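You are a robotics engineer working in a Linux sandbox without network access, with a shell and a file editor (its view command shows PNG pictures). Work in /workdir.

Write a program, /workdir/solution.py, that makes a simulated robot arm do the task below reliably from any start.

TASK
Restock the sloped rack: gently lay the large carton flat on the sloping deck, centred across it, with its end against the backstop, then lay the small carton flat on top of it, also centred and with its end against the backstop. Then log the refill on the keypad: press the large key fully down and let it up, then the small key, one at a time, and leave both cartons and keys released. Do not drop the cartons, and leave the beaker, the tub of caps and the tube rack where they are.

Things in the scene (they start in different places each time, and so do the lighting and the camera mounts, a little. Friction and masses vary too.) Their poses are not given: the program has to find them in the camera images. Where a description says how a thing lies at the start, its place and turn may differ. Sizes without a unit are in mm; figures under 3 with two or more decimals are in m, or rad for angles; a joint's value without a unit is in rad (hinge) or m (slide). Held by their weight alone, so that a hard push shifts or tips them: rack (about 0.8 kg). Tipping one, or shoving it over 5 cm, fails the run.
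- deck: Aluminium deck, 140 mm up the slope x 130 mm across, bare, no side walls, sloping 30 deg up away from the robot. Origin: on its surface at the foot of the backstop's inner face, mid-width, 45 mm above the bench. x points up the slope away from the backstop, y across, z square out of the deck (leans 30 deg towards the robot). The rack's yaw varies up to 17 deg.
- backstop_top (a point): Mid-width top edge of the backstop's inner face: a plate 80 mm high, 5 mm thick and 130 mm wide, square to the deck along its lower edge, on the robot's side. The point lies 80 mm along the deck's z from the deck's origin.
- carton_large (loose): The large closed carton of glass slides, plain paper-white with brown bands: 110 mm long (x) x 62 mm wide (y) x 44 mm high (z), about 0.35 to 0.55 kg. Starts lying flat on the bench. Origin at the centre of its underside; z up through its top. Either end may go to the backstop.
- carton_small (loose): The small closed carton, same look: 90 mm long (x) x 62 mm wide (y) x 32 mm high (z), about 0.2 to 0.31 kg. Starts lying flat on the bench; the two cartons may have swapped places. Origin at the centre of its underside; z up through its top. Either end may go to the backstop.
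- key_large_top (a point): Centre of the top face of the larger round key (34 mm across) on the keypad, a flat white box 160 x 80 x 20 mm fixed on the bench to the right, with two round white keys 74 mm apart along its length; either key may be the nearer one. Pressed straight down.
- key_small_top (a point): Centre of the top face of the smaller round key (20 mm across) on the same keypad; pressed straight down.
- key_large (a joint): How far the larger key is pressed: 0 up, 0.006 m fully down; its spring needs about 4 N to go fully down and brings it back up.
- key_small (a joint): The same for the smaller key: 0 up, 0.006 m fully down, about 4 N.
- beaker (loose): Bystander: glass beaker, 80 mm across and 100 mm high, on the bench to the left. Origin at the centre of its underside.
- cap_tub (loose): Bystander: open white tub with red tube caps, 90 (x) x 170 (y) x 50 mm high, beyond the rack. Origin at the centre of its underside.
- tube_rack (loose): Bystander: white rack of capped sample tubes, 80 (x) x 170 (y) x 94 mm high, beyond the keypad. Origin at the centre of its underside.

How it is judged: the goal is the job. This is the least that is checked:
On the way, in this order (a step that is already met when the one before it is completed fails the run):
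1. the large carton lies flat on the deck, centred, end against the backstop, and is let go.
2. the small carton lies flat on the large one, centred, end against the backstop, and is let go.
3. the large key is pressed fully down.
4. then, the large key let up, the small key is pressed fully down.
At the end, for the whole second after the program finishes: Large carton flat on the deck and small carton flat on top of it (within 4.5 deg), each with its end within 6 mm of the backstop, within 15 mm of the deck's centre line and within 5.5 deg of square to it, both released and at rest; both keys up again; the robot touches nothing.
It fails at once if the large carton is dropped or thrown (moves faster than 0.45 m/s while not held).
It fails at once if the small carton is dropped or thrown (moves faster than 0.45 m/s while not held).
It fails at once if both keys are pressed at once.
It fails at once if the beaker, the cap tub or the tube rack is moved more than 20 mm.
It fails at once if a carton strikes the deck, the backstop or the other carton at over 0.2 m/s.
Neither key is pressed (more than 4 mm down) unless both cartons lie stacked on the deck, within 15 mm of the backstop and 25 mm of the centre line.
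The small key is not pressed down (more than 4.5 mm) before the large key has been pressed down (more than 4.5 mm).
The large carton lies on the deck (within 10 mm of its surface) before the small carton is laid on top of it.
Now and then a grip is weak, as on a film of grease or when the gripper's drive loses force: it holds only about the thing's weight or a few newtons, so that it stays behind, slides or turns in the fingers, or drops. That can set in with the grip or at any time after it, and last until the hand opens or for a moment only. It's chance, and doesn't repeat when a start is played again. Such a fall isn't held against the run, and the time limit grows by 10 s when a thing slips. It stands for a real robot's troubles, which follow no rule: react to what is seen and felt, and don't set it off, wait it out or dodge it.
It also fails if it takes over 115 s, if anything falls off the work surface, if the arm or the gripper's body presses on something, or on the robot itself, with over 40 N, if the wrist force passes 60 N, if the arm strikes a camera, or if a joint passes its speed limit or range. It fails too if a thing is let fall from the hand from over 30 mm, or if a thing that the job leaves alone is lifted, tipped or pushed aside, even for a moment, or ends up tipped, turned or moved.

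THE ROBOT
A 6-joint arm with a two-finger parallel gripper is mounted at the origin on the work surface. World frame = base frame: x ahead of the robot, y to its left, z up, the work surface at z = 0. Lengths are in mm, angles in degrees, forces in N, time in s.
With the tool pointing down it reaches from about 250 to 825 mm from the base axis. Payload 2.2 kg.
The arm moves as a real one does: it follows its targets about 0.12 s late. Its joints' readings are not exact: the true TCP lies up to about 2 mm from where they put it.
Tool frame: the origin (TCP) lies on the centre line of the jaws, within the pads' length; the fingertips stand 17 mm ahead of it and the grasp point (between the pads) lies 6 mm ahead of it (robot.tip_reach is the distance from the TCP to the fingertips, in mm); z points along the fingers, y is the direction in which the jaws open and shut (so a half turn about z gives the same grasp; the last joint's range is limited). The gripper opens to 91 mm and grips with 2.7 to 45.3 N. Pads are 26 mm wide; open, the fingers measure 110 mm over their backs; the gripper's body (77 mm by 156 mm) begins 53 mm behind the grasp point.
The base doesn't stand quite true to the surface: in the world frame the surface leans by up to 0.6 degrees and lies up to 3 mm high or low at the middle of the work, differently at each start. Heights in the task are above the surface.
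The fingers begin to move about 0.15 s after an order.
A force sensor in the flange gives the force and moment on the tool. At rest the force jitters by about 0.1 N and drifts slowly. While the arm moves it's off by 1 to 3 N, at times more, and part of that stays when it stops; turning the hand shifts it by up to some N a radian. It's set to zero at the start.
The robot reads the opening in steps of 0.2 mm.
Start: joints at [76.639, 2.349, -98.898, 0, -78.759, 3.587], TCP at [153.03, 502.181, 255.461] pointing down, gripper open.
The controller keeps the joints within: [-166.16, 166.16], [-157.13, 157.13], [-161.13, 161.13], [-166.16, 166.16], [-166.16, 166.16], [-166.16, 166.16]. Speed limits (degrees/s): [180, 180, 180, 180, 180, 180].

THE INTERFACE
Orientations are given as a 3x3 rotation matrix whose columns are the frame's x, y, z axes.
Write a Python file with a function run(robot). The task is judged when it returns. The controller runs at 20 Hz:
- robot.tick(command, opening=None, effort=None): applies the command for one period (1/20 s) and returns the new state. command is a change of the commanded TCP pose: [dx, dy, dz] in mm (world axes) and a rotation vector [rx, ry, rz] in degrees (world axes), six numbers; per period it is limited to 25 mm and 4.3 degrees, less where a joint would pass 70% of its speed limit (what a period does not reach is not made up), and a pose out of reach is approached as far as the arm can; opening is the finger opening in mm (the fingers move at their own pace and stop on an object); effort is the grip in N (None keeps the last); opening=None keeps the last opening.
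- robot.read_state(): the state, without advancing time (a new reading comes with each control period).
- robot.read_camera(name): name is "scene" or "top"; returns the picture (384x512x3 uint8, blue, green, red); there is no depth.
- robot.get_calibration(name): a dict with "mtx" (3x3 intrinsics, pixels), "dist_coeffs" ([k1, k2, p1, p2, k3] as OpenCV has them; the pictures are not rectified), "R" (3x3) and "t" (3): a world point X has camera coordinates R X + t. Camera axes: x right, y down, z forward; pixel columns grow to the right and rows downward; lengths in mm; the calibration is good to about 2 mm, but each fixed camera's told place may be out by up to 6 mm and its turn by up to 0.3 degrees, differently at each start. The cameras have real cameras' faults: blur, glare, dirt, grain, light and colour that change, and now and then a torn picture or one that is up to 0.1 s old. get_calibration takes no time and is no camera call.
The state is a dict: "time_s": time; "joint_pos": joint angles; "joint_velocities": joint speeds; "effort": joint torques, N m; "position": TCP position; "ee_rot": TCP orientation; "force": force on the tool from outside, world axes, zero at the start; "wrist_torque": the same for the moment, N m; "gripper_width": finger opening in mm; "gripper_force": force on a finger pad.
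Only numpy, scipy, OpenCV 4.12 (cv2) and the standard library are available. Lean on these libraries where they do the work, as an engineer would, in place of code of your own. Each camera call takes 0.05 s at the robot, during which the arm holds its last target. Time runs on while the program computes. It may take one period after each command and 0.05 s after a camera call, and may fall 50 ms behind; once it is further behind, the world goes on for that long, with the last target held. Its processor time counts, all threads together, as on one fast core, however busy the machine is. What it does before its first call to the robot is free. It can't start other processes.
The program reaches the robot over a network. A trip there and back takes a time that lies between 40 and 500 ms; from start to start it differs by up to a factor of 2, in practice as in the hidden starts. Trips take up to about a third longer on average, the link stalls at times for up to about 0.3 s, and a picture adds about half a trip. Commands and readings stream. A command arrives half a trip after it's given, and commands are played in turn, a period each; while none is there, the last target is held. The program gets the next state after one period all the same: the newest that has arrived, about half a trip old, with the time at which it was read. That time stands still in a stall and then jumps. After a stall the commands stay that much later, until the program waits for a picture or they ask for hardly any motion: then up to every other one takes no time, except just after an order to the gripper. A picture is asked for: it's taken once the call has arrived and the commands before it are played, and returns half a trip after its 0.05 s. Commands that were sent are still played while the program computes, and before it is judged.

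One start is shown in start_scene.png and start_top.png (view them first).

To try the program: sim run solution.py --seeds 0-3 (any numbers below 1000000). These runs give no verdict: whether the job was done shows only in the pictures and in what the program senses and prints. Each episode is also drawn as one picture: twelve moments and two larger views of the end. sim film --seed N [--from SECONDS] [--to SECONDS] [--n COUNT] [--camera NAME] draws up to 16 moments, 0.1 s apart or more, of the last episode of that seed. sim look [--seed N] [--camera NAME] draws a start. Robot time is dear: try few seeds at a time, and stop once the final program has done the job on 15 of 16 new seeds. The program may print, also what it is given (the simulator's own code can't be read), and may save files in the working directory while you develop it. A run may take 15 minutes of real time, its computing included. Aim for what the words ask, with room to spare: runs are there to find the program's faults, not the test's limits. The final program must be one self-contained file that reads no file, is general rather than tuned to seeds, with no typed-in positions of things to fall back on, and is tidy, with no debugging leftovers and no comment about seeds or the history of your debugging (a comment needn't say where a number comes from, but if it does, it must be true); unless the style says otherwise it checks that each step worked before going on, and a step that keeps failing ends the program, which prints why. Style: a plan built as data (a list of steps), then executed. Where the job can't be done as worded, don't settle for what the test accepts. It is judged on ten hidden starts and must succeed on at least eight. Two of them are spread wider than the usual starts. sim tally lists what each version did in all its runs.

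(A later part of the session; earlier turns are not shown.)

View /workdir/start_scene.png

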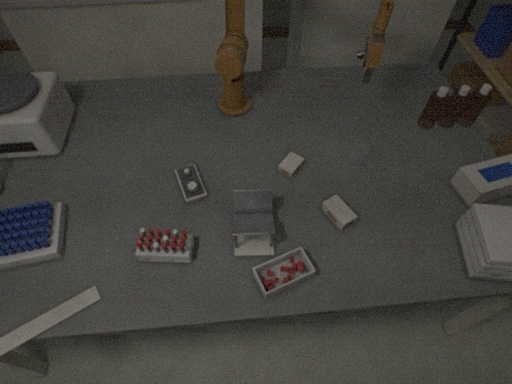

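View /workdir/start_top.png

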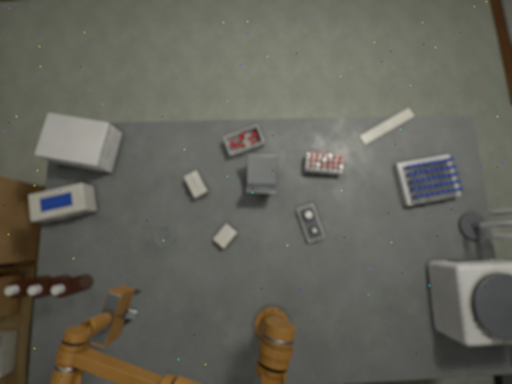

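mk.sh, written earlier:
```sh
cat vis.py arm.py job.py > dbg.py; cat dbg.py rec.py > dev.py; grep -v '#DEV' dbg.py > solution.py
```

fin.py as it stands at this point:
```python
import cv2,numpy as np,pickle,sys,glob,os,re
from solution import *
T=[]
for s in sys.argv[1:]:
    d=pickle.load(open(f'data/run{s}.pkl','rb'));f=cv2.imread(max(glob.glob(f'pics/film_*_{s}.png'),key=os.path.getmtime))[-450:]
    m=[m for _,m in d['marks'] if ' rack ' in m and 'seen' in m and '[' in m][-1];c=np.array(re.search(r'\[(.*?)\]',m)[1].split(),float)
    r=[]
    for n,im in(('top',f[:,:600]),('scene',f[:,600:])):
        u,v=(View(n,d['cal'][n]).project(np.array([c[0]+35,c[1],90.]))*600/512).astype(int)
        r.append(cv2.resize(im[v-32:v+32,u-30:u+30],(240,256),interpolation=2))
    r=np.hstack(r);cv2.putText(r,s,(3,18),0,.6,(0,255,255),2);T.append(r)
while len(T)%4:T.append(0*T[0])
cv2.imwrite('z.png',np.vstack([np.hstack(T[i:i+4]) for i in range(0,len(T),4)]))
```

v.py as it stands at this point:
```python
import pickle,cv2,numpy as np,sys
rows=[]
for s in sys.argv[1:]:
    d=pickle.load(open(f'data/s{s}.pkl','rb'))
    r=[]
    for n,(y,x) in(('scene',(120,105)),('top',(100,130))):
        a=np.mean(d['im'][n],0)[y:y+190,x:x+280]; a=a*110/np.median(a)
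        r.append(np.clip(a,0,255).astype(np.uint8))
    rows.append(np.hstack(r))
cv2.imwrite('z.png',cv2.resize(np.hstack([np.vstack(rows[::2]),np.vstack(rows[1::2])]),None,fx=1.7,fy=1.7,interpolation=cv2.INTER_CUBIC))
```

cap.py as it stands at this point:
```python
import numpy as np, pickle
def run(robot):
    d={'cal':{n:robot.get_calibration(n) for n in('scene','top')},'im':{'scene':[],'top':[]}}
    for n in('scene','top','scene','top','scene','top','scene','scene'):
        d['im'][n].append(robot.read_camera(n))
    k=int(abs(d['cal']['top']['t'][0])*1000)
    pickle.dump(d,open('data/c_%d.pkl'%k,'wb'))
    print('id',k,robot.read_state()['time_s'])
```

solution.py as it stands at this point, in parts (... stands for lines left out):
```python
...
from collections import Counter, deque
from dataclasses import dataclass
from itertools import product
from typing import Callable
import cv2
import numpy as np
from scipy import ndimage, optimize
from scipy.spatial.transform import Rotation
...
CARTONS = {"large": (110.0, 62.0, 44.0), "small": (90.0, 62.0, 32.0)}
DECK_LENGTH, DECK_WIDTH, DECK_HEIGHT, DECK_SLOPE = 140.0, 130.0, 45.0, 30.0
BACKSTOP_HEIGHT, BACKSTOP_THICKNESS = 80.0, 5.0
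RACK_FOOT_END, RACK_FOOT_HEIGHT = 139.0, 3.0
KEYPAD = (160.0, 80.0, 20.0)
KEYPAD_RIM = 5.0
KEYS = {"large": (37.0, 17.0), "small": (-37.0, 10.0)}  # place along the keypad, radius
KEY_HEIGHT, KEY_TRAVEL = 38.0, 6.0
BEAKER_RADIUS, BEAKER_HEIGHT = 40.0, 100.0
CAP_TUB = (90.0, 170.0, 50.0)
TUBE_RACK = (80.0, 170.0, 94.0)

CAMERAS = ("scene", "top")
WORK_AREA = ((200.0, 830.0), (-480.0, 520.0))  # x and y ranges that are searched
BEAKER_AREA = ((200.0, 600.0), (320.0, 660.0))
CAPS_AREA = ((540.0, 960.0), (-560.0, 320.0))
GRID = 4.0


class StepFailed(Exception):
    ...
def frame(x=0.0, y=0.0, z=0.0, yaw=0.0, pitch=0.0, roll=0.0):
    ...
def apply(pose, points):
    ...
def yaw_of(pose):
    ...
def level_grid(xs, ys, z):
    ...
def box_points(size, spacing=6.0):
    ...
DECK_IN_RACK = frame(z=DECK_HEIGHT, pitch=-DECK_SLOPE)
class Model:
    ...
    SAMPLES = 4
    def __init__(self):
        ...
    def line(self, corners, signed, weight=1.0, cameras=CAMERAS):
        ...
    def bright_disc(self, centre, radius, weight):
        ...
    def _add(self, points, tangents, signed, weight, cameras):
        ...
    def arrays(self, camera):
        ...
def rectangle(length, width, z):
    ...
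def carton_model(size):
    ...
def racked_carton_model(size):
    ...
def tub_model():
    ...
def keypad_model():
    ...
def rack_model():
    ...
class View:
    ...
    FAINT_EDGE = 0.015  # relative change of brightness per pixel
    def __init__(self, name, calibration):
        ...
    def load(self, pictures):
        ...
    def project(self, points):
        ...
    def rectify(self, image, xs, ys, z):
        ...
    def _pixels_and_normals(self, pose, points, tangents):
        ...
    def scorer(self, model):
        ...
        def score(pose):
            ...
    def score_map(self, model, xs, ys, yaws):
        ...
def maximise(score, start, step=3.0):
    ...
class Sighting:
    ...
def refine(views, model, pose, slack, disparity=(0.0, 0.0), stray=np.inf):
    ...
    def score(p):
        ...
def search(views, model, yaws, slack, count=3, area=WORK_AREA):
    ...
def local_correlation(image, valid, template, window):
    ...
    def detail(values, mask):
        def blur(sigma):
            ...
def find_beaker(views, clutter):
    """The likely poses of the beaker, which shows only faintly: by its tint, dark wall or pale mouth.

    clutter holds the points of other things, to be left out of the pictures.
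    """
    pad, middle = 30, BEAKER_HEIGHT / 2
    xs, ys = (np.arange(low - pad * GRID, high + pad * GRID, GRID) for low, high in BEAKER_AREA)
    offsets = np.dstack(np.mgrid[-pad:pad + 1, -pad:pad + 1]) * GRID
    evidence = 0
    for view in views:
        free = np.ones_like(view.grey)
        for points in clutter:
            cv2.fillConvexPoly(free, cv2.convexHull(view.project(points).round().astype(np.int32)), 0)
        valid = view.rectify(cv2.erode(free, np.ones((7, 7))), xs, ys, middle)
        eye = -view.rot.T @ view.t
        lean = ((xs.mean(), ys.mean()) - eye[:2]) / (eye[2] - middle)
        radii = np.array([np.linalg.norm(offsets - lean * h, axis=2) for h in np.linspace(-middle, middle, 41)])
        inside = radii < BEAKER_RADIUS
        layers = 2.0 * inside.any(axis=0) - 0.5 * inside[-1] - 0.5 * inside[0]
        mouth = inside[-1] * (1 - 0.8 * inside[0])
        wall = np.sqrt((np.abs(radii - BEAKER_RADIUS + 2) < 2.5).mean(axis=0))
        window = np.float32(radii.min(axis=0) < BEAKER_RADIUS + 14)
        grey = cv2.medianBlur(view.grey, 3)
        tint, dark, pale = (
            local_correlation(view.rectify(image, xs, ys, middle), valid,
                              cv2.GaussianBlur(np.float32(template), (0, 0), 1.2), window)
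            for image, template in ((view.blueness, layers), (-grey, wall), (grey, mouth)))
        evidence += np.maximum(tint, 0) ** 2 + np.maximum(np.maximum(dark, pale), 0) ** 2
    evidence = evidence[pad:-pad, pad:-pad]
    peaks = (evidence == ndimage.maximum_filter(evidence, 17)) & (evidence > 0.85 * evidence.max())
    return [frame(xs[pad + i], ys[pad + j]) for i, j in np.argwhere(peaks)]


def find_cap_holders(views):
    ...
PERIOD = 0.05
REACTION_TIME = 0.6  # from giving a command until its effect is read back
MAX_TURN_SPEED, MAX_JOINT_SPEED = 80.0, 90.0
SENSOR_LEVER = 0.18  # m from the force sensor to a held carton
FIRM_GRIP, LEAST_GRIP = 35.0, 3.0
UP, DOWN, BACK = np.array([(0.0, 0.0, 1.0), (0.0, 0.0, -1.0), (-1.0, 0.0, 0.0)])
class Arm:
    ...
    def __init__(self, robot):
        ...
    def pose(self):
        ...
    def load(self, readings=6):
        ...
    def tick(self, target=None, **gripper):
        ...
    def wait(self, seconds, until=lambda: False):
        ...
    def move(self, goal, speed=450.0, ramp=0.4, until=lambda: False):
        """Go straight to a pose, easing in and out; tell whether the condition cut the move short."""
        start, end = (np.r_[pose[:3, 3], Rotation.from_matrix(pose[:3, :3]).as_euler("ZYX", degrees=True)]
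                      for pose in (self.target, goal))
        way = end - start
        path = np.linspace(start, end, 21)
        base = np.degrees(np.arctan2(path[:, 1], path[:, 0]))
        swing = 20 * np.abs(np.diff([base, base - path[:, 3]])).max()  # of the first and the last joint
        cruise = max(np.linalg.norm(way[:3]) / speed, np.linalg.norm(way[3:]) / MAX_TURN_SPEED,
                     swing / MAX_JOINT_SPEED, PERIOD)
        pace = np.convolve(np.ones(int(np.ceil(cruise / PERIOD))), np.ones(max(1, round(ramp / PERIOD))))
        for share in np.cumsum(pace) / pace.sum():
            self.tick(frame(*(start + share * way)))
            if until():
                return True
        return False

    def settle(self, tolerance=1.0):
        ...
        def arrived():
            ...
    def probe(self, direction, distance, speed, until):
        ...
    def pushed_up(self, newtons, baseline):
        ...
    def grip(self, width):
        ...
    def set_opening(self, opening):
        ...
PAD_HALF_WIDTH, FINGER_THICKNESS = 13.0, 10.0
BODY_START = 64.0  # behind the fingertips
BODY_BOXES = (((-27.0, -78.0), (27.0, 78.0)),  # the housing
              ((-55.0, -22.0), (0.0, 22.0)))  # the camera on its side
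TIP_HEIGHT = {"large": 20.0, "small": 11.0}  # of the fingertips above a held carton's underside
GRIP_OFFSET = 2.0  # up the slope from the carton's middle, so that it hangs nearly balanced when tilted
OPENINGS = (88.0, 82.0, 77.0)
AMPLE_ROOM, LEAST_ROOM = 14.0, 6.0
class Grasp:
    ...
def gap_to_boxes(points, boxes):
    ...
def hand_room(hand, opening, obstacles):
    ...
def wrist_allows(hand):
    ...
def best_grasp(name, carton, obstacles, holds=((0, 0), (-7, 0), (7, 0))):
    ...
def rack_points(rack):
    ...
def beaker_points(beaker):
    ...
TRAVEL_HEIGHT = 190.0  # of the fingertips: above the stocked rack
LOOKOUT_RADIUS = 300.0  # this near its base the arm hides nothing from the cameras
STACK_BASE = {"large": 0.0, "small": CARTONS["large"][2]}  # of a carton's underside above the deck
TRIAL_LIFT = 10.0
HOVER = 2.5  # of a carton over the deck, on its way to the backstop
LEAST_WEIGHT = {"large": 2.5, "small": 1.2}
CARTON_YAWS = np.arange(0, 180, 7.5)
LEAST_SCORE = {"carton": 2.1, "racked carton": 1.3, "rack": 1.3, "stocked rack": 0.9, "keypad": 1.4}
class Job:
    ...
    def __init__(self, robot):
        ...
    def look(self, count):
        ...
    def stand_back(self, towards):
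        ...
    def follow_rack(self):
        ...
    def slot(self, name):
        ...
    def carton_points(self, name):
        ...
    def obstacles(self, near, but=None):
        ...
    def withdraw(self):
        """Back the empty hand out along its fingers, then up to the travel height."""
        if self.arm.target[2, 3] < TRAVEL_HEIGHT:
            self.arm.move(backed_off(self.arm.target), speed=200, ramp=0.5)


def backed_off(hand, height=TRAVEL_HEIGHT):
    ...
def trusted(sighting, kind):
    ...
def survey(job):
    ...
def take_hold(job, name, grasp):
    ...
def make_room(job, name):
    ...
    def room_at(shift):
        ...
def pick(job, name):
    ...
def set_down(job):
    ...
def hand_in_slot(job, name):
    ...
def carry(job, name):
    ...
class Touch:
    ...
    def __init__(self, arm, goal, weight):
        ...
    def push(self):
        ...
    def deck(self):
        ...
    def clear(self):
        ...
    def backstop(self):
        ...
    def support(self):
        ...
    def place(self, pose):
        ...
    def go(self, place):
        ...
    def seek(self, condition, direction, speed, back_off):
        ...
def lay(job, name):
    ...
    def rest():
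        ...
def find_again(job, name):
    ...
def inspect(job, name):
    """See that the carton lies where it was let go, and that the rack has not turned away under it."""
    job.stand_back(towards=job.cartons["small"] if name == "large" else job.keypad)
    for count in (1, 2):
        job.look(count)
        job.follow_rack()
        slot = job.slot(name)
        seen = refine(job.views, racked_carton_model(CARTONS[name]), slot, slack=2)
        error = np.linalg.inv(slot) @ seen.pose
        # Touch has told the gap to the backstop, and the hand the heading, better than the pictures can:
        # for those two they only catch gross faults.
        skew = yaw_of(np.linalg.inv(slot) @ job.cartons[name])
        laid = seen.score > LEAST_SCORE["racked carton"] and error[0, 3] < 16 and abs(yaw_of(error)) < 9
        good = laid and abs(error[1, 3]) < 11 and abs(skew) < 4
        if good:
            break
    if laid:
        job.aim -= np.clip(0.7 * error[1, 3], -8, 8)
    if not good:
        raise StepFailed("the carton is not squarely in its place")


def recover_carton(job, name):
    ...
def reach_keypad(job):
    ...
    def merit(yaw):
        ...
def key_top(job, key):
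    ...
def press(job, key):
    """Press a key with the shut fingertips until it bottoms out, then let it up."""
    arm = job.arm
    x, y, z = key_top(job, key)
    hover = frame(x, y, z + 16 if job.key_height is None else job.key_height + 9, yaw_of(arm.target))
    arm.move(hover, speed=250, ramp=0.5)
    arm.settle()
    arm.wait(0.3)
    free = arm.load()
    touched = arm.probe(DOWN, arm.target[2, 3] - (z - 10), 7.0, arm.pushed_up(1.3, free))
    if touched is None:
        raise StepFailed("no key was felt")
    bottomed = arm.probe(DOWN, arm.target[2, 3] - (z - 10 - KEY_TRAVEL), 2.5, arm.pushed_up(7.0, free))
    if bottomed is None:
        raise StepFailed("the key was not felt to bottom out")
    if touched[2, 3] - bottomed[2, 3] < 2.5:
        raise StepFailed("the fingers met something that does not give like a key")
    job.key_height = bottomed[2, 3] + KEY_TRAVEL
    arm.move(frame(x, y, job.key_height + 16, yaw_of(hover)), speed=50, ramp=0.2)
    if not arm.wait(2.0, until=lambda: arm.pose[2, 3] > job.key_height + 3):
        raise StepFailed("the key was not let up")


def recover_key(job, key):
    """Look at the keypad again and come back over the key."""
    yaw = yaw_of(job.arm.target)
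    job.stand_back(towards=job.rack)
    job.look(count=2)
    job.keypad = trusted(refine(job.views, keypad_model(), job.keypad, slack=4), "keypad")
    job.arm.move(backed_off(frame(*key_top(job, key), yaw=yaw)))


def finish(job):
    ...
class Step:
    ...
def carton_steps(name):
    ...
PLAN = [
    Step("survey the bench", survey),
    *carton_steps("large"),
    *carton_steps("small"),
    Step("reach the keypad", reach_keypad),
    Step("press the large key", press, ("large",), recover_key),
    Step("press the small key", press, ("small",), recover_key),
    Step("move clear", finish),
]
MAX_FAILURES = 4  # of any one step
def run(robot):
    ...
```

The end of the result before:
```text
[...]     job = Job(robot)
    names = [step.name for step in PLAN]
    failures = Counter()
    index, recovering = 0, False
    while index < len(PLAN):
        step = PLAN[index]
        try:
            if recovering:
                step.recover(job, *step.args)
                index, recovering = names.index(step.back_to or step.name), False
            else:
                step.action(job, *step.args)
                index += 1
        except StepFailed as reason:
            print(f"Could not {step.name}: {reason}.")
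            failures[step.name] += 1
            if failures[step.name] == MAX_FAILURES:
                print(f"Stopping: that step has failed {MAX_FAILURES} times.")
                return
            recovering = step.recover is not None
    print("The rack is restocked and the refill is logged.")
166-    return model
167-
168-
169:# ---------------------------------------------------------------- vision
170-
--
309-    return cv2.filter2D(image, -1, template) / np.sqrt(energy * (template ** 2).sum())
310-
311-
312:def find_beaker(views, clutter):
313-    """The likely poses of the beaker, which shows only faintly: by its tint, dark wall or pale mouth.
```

```bash
cd /workdir; python3 - <<'E'
s=open('arm.py').read()
s=s.replace("""  # of the first and the last joint
""","""  # of the first and the last joint
        swing /= np.cos(np.radians(path[:, 4])).min() ** 2  # a tilted hand makes the wrist turn further
""")
open('arm.py','w').write(s)
s=open('vis.py').read().replace("(-480.0, 520.0))  # x and y ranges that are searched","(-540.0, 540.0))").replace("WORK_AREA = (","# The x and y ranges that are searched, and the spacing of the search.\nWORK_AREA = (",1)
open('vis.py','w').write(s)
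s=open('job.py').read()
s=s.replace("along its fingers, then up to the travel height.","along its fingers to the travel height.")
i=s.index("    if touched is None:\n        raise");j=s.index("def recover_key")
s=s[:i]+'''    bottomed = arm.probe(DOWN, arm.target[2, 3] - (z - 10 - KEY_TRAVEL), 2.5, arm.pushed_up(7.0, free))
    lowest = arm.pose[2, 3]
    arm.move(frame(x, y, lowest + KEY_TRAVEL + 16, yaw_of(hover)), speed=50, ramp=0.2)
    if touched is None or bottomed is None:
        raise StepFailed("the key was not felt to bottom out")
    stroke = (touched - bottomed)[2, 3]
    if stroke < 2.5:
        raise StepFailed("the fingers met something that does not give like a key")
    job.key_height = lowest + KEY_TRAVEL
    if not arm.wait(2.0, until=lambda: arm.pose[2, 3] > job.key_height + 3):
        raise StepFailed("the key was not let up")
    print(f"The {key} key bottomed out {stroke:.1f} mm after it was felt, and is let up.")


'''+s[j:]
s=s.replace('''        raise StepFailed("the carton is not squarely in its place")
''','''        raise StepFailed("the carton is not squarely in its place")
    print(f"The {name} carton is laid, {abs(error[1, 3]):.0f} mm off centre and {abs(skew):.1f} deg off square.")
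''')
open('job.py','w').write(s)
E
sh mk.sh; grep -c DEV solution.py; sim run solution.py --seeds 100-107 | grep -v 'drawn\|printed'
cat > fin2.py <<'E'
import cv2,numpy as np,sys,glob,os
T=[]
for s in sys.argv[1:]:
    f=cv2.imread(max(glob.glob(f'pics/film_*_{s}.png'),key=os.path.getmtime))
    r=np.hstack([cv2.resize(f[-450:][135:300,140:430],(580,330),interpolation=2),np.vstack([cv2.resize(f[y+68:y+178,x+55:x+235],(270,165),interpolation=2) for x,y in((0,0),(900,450))])]);cv2.putText(r,s,(3,18),0,.6,(0,255,255),2);T.append(r)
cv2.imwrite('z.png',np.vstack([np.hstack(T[i:i+2]) for i in range(0,len(T),2)]))
E
python3 fin2.py 100 101 102 103 104 105 106 107
```

View /workdir/z.png

```text
0
seed 100: ran (82.45 s, 2.02 s of it while the program computed)
  peaks (forces smoothed over 0.04 s; joint_speed as a share of its limit): {'wrist_N': 16.55, 'joint_speed': 0.39}
    The large carton is laid, 4 mm off centre and 0.3 deg off square.
    The small carton is laid, 1 mm off centre and 0.5 deg off square.
    The large key bottomed out 5.3 mm after it was felt, and is let up.
    The small key bottomed out 4.2 mm after it was felt, and is let up.
    The rack is restocked and the refill is logged.
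seed 101: ran (70.75 s, 1.99 s of it while the program computed)
  peaks (forces smoothed over 0.04 s; joint_speed as a share of its limit): {'wrist_N': 12.32, 'joint_speed': 0.34}
    The large carton is laid, 2 mm off centre and 1.0 deg off square.
    The small carton is laid, 1 mm off centre and 0.6 deg off square.
    The large key bottomed out 5.3 mm after it was felt, and is let up.
    The small key bottomed out 5.5 mm after it was felt, and is let up.
    The rack is restocked and the refill is logged.
seed 102: ran (81.59 s, 1.95 s of it while the program computed)
  peaks (forces smoothed over 0.04 s; joint_speed as a share of its limit): {'wrist_N': 13.02, 'joint_speed': 0.39}
    The large carton is laid, 1 mm off centre and 0.1 deg off square.
    The small carton is laid, 1 mm off centre and 0.0 deg off square.
    The large key bottomed out 5.7 mm after it was felt, and is let up.
    The small key bottomed out 5.7 mm after it was felt, and is let up.
    The rack is restocked and the refill is logged.
seed 103: ran (76.08 s, 1.99 s of it while the program computed)
  peaks (forces smoothed over 0.04 s; joint_speed as a share of its limit): {'wrist_N': 12.25, 'joint_speed': 0.62}
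    The large carton is laid, 1 mm off centre and 0.5 deg off square.
    The small carton is laid, 3 mm off centre and 0.8 deg off square.
    The large key bottomed out 5.4 mm after it was felt, and is let up.
    The small key bottomed out 5.8 mm after it was felt, and is let up.
    The rack is restocked and the refill is logged.
seed 104: ran (76.39 s, 2.02 s of it while the program computed)
  peaks (forces smoothed over 0.04 s; joint_speed as a share of its limit): {'wrist_N': 12.5, 'joint_speed': 0.47}
    The large carton is laid, 0 mm off centre and 1.6 deg off square.
    The small carton is laid, 0 mm off centre and 1.1 deg off square.
    The large key bottomed out 4.3 mm after it was felt, and is let up.
    The small key bottomed out 5.6 mm after it was felt, and is let up.
    The rack is restocked and the refill is logged.
seed 105: ran (79.99 s, 2.09 s of it while the program computed)
  peaks (forces smoothed over 0.04 s; joint_speed as a share of its limit): {'wrist_N': 12.9, 'joint_speed': 0.4}
    The large carton is not held firmly: gripping it afresh.
    The large carton is laid, 2 mm off centre and 0.4 deg off square.
    The small carton is laid, 0 mm off centre and 0.4 deg off square.
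    The large key bottomed out 5.7 mm after it was felt, and is let up.
    The small key bottomed out 5.5 mm after it was felt, and is let up.
    The rack is restocked and the refill is logged.
seed 106: ran (77.76 s, 2.02 s of it while the program computed)
  peaks (forces smoothed over 0.04 s; joint_speed as a share of its limit): {'wrist_N': 13.18, 'joint_speed': 0.44}
    The large carton is laid, 4 mm off centre and 0.4 deg off square.
    The small carton is laid, 1 mm off centre and 0.3 deg off square.
    The large key bottomed out 5.5 mm after it was felt, and is let up.
    The small key bottomed out 4.8 mm after it was felt, and is let up.
    The rack is restocked and the refill is logged.
seed 107: ran (72.7 s, 2.11 s of it while the program computed)
  peaks (forces smoothed over 0.04 s; joint_speed as a share of its limit): {'wrist_N': 15.51, 'joint_speed': 0.58}
    The large carton is laid, 3 mm off centre and 0.1 deg off square.
    The small carton is laid, 3 mm off centre and 1.0 deg off square.
    The large key bottomed out 4.3 mm after it was felt, and is let up.
    The small key bottomed out 5.1 mm after it was felt, and is let up.
    The rack is restocked and the refill is logged.
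8 run
```

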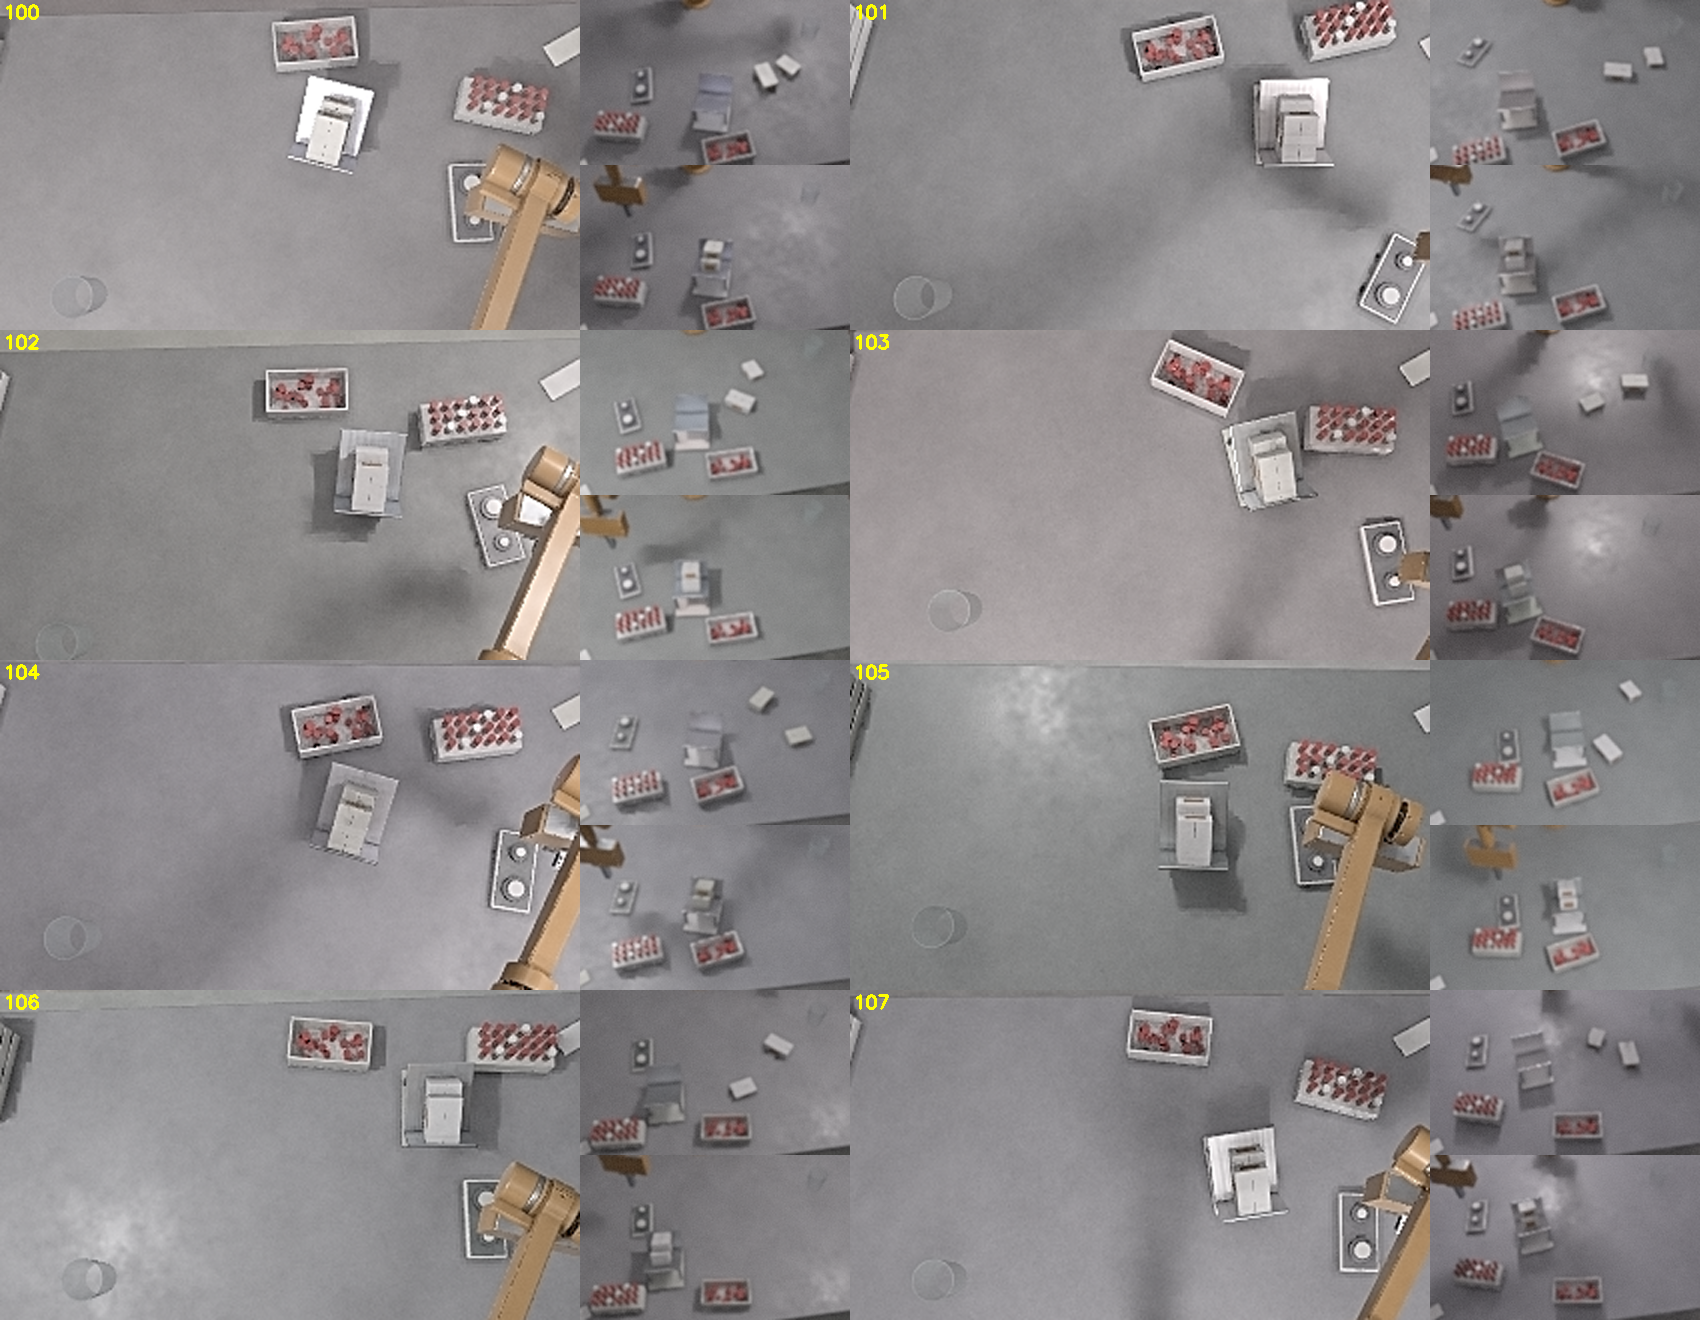

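```bash
cd /workdir; sim run solution.py --seeds 108-115 | grep -v 'drawn\|printed'; python3 fin2.py 108 109 110 111 112 113 114 115
```

View /workdir/z.png

```text
seed 108: ran (79.01 s, 1.85 s of it while the program computed)
  peaks (forces smoothed over 0.04 s; joint_speed as a share of its limit): {'wrist_N': 14.2, 'joint_speed': 0.42}
    The large carton is laid, 2 mm off centre and 0.4 deg off square.
    The small carton is laid, 2 mm off centre and 0.2 deg off square.
    The large key bottomed out 5.7 mm after it was felt, and is let up.
    The small key bottomed out 5.6 mm after it was felt, and is let up.
    The rack is restocked and the refill is logged.
seed 109: ran (73.06 s, 1.9 s of it while the program computed)
  peaks (forces smoothed over 0.04 s; joint_speed as a share of its limit): {'wrist_N': 13.93, 'joint_speed': 0.39}
    The large carton is laid, 1 mm off centre and 0.3 deg off square.
    The small carton is laid, 2 mm off centre and 0.9 deg off square.
    The large key bottomed out 4.4 mm after it was felt, and is let up.
    The small key bottomed out 5.1 mm after it was felt, and is let up.
    The rack is restocked and the refill is logged.
seed 110: ran (85.32 s, 1.93 s of it while the program computed)
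  peaks (forces smoothed over 0.04 s; joint_speed as a share of its limit): {'wrist_N': 14.59, 'joint_speed': 0.44}
    The large carton is laid, 1 mm off centre and 0.4 deg off square.
    The small carton is not held firmly: gripping it afresh.
    The small carton is laid, 1 mm off centre and 0.4 deg off square.
    The large key bottomed out 4.6 mm after it was felt, and is let up.
    The small key bottomed out 5.7 mm after it was felt, and is let up.
    The rack is restocked and the refill is logged.
seed 111: ran (75.37 s, 1.92 s of it while the program computed)
  peaks (forces smoothed over 0.04 s; joint_speed as a share of its limit): {'wrist_N': 12.74, 'joint_speed': 0.56}
    The large carton is laid, 4 mm off centre and 0.7 deg off square.
    The small carton is laid, 2 mm off centre and 0.8 deg off square.
    The large key bottomed out 5.9 mm after it was felt, and is let up.
    The small key bottomed out 5.5 mm after it was felt, and is let up.
    The rack is restocked and the refill is logged.
seed 112: ran (23.57 s, 3.59 s of it while the program computed)
  peaks (forces smoothed over 0.04 s; joint_speed as a share of its limit): {'wrist_N': 1.04, 'joint_speed': 0.45}
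    Could not make room for the large carton: there is no room for the hand around the carton.
    Could not make room for the large carton: the racked carton is not clearly seen.
    Could not make room for the large carton: the racked carton is not clearly seen.
    Could not make room for the large carton: the racked carton is not clearly seen.
    Stopping: that step has failed 4 times.
seed 113: ran (86.08 s, 4.16 s of it while the program computed)
  peaks (forces smoothed over 0.04 s; joint_speed as a share of its limit): {'wrist_N': 8.27, 'joint_speed': 0.45}
    The large carton is laid, 1 mm off centre and 0.6 deg off square.
    Could not make room for the small carton: there is no room for the hand around the carton.
    Could not pick the small carton: the fingers closed to 35 mm, not 62 mm.
    Could not pick the small carton: the fingers closed to 31 mm, not 62 mm.
    Could not pick the small carton: the fingers closed to 27 mm, not 62 mm.
    Could not pick the small carton: the fingers closed to 34 mm, not 62 mm.
    Stopping: that step has failed 4 times.
seed 114: ran (70.96 s, 2.05 s of it while the program computed)
  peaks (forces smoothed over 0.04 s; joint_speed as a share of its limit): {'wrist_N': 11.3, 'joint_speed': 0.42}
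    The large carton is laid, 0 mm off centre and 0.3 deg off square.
    The small carton is laid, 2 mm off centre and 0.3 deg off square.
    The large key bottomed out 5.5 mm after it was felt, and is let up.
    The small key bottomed out 5.6 mm after it was felt, and is let up.
    The rack is restocked and the refill is logged.
seed 115: ran (76.72 s, 1.89 s of it while the program computed)
  peaks (forces smoothed over 0.04 s; joint_speed as a share of its limit): {'wrist_N': 14.07, 'joint_speed': 0.42}
    The large carton is laid, 3 mm off centre and 0.4 deg off square.
    The small carton is laid, 1 mm off centre and 0.1 deg off square.
    The large key bottomed out 4.9 mm after it was felt, and is let up.
    The small key bottomed out 5.2 mm after it was felt, and is let up.
    The rack is restocked and the refill is logged.
8 run
```

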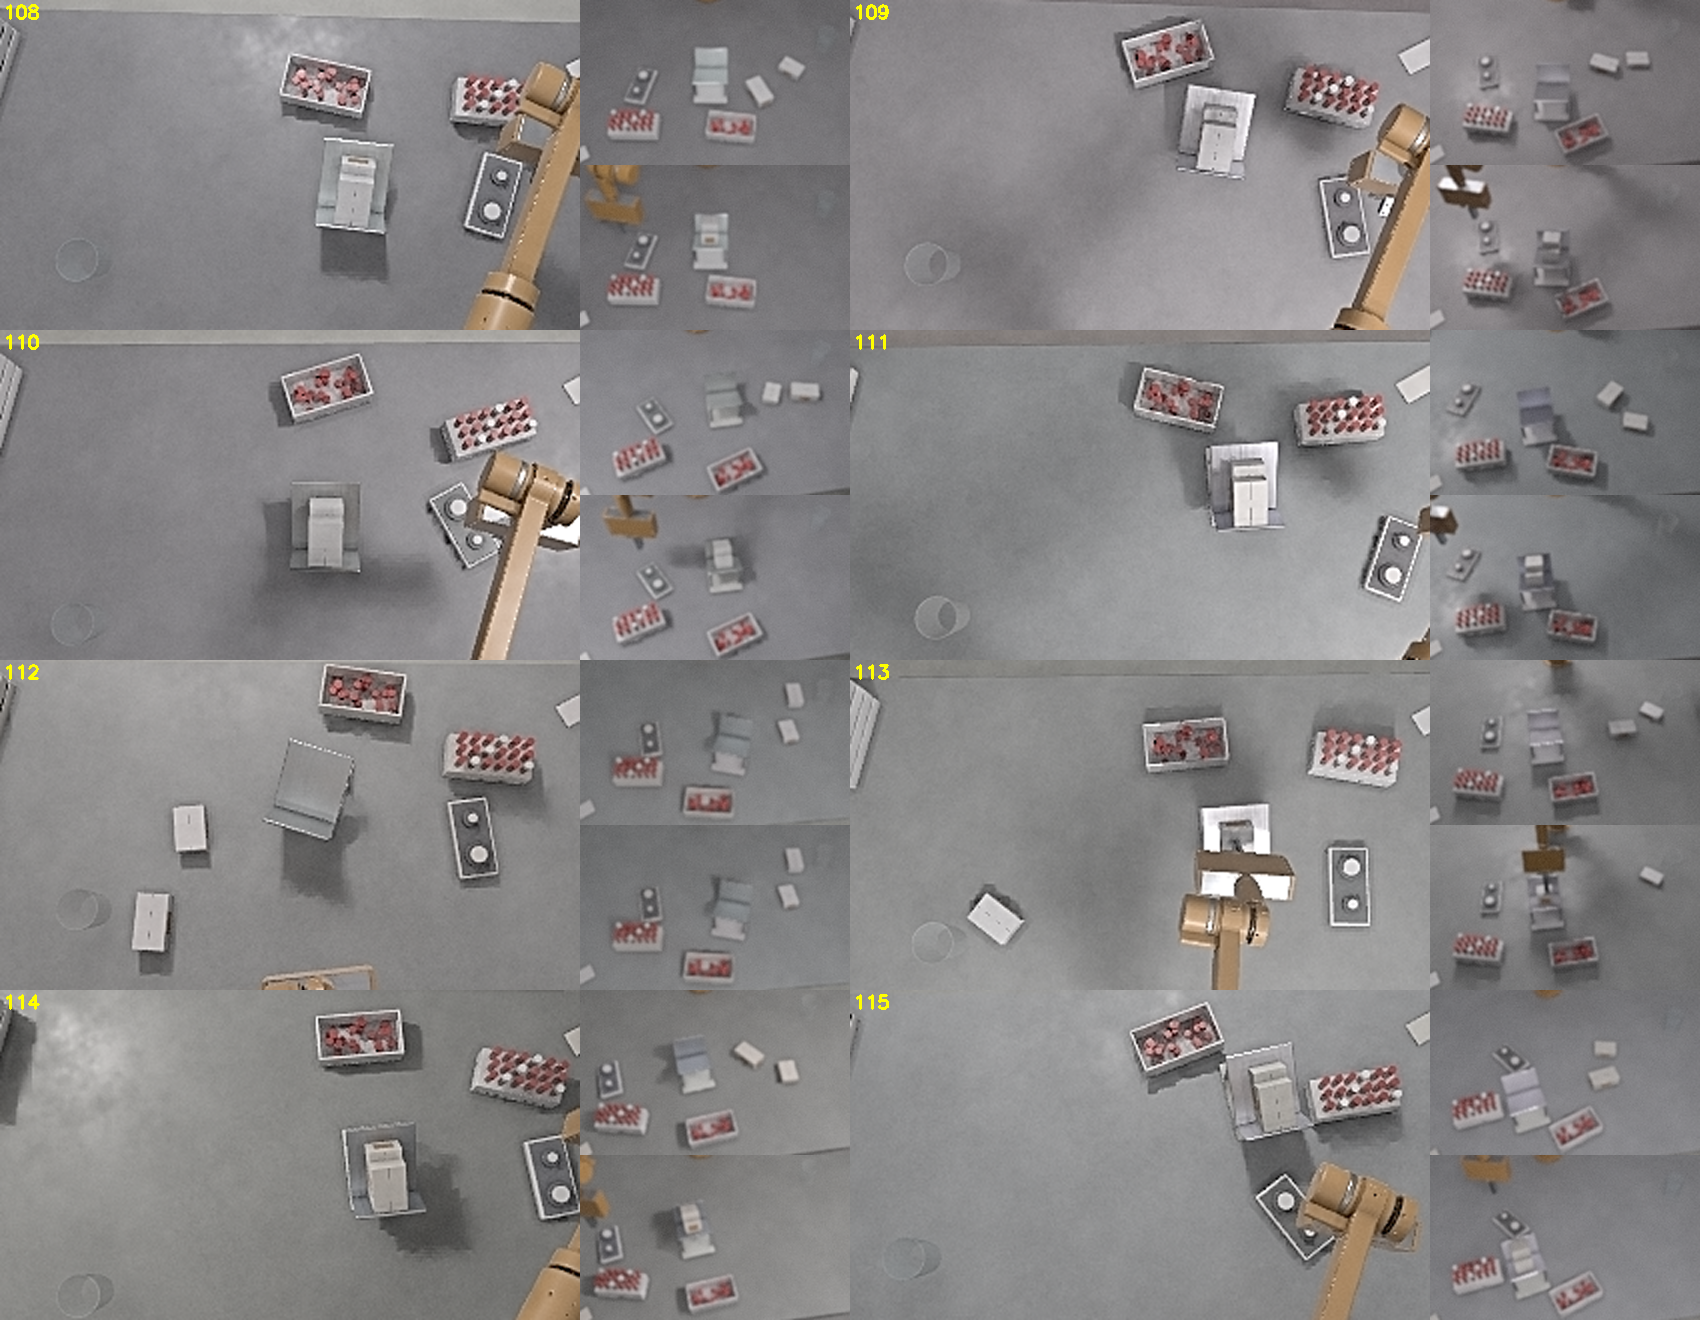

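```bash
cd /workdir; sed -i "s/for n in('scene','top','scene','top','scene','top','scene','scene')/for n in ('scene',)*5+('top',)*3/" cap.py; sim run cap.py --seeds 100-115 > o.txt; python3 - <<'E'
import re,os
for s,k,tt in re.findall(r'seed (\d+):.*?id (\d+) ([\d.]+)',open('o.txt').read(),re.S): os.rename(f'data/c_{k}.pkl',f'data/s{s}.pkl')
E
cat > t11.py <<'E'
import pickle,sys
from multiprocessing import Pool
src=open('solution.py').read().replace("    peaks = (evidence ==","    global EV;EV=evidence\n    peaks = (evidence ==");exec(src)
def f(s):
    d=pickle.load(open(f'data/s{s}.pkl','rb'));V=[View(n,d['cal'][n]) for n in CAMERAS]
    for v in V:v.load(d['im'][v.name])
    C=[search(V,carton_model(z),CARTON_YAWS,8)[0] for z in CARTONS.values()];dd=np.mean([c.disparity for c in C],0);V[0].shift[:2]=dd;V[1].shift[:2]=-dd
    B=find_beaker(V,[apply(c.pose,box_points(z)) for c,z in zip(C,CARTONS.values())])
    v=V[1];xs,ys=np.arange(600,200,-2.),np.arange(660,270,-2.);r=[]
    for g in(v.grey/ndimage.median_filter(v.grey,25)-1,2*(v.blueness-ndimage.median_filter(v.blueness,25))):
        a=cv2.cvtColor(np.clip(128+v.rectify(g,xs,ys,50.)*1200,0,255).astype(np.uint8),8)
        for b in B:cv2.circle(a,(int((660-b[1,3])/2),int((600-b[0,3])/2)),23,(0,0,255))
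        r.append(a)
    r=np.hstack(r);cv2.putText(r,'%d %.2f'%(s,EV.max()),(3,15),0,.5,(0,255,255),2);return r
T=Pool(4).map(f,[*range(20),*range(100,116)])
T+=[0*T[0]]*4
cv2.imwrite('z.png',np.vstack([np.hstack(T[i:i+5]) for i in range(0,40,5)]))
E
export OMP_NUM_THREADS=1 OPENBLAS_NUM_THREADS=1; python3 t11.py
```

View /workdir/z.png

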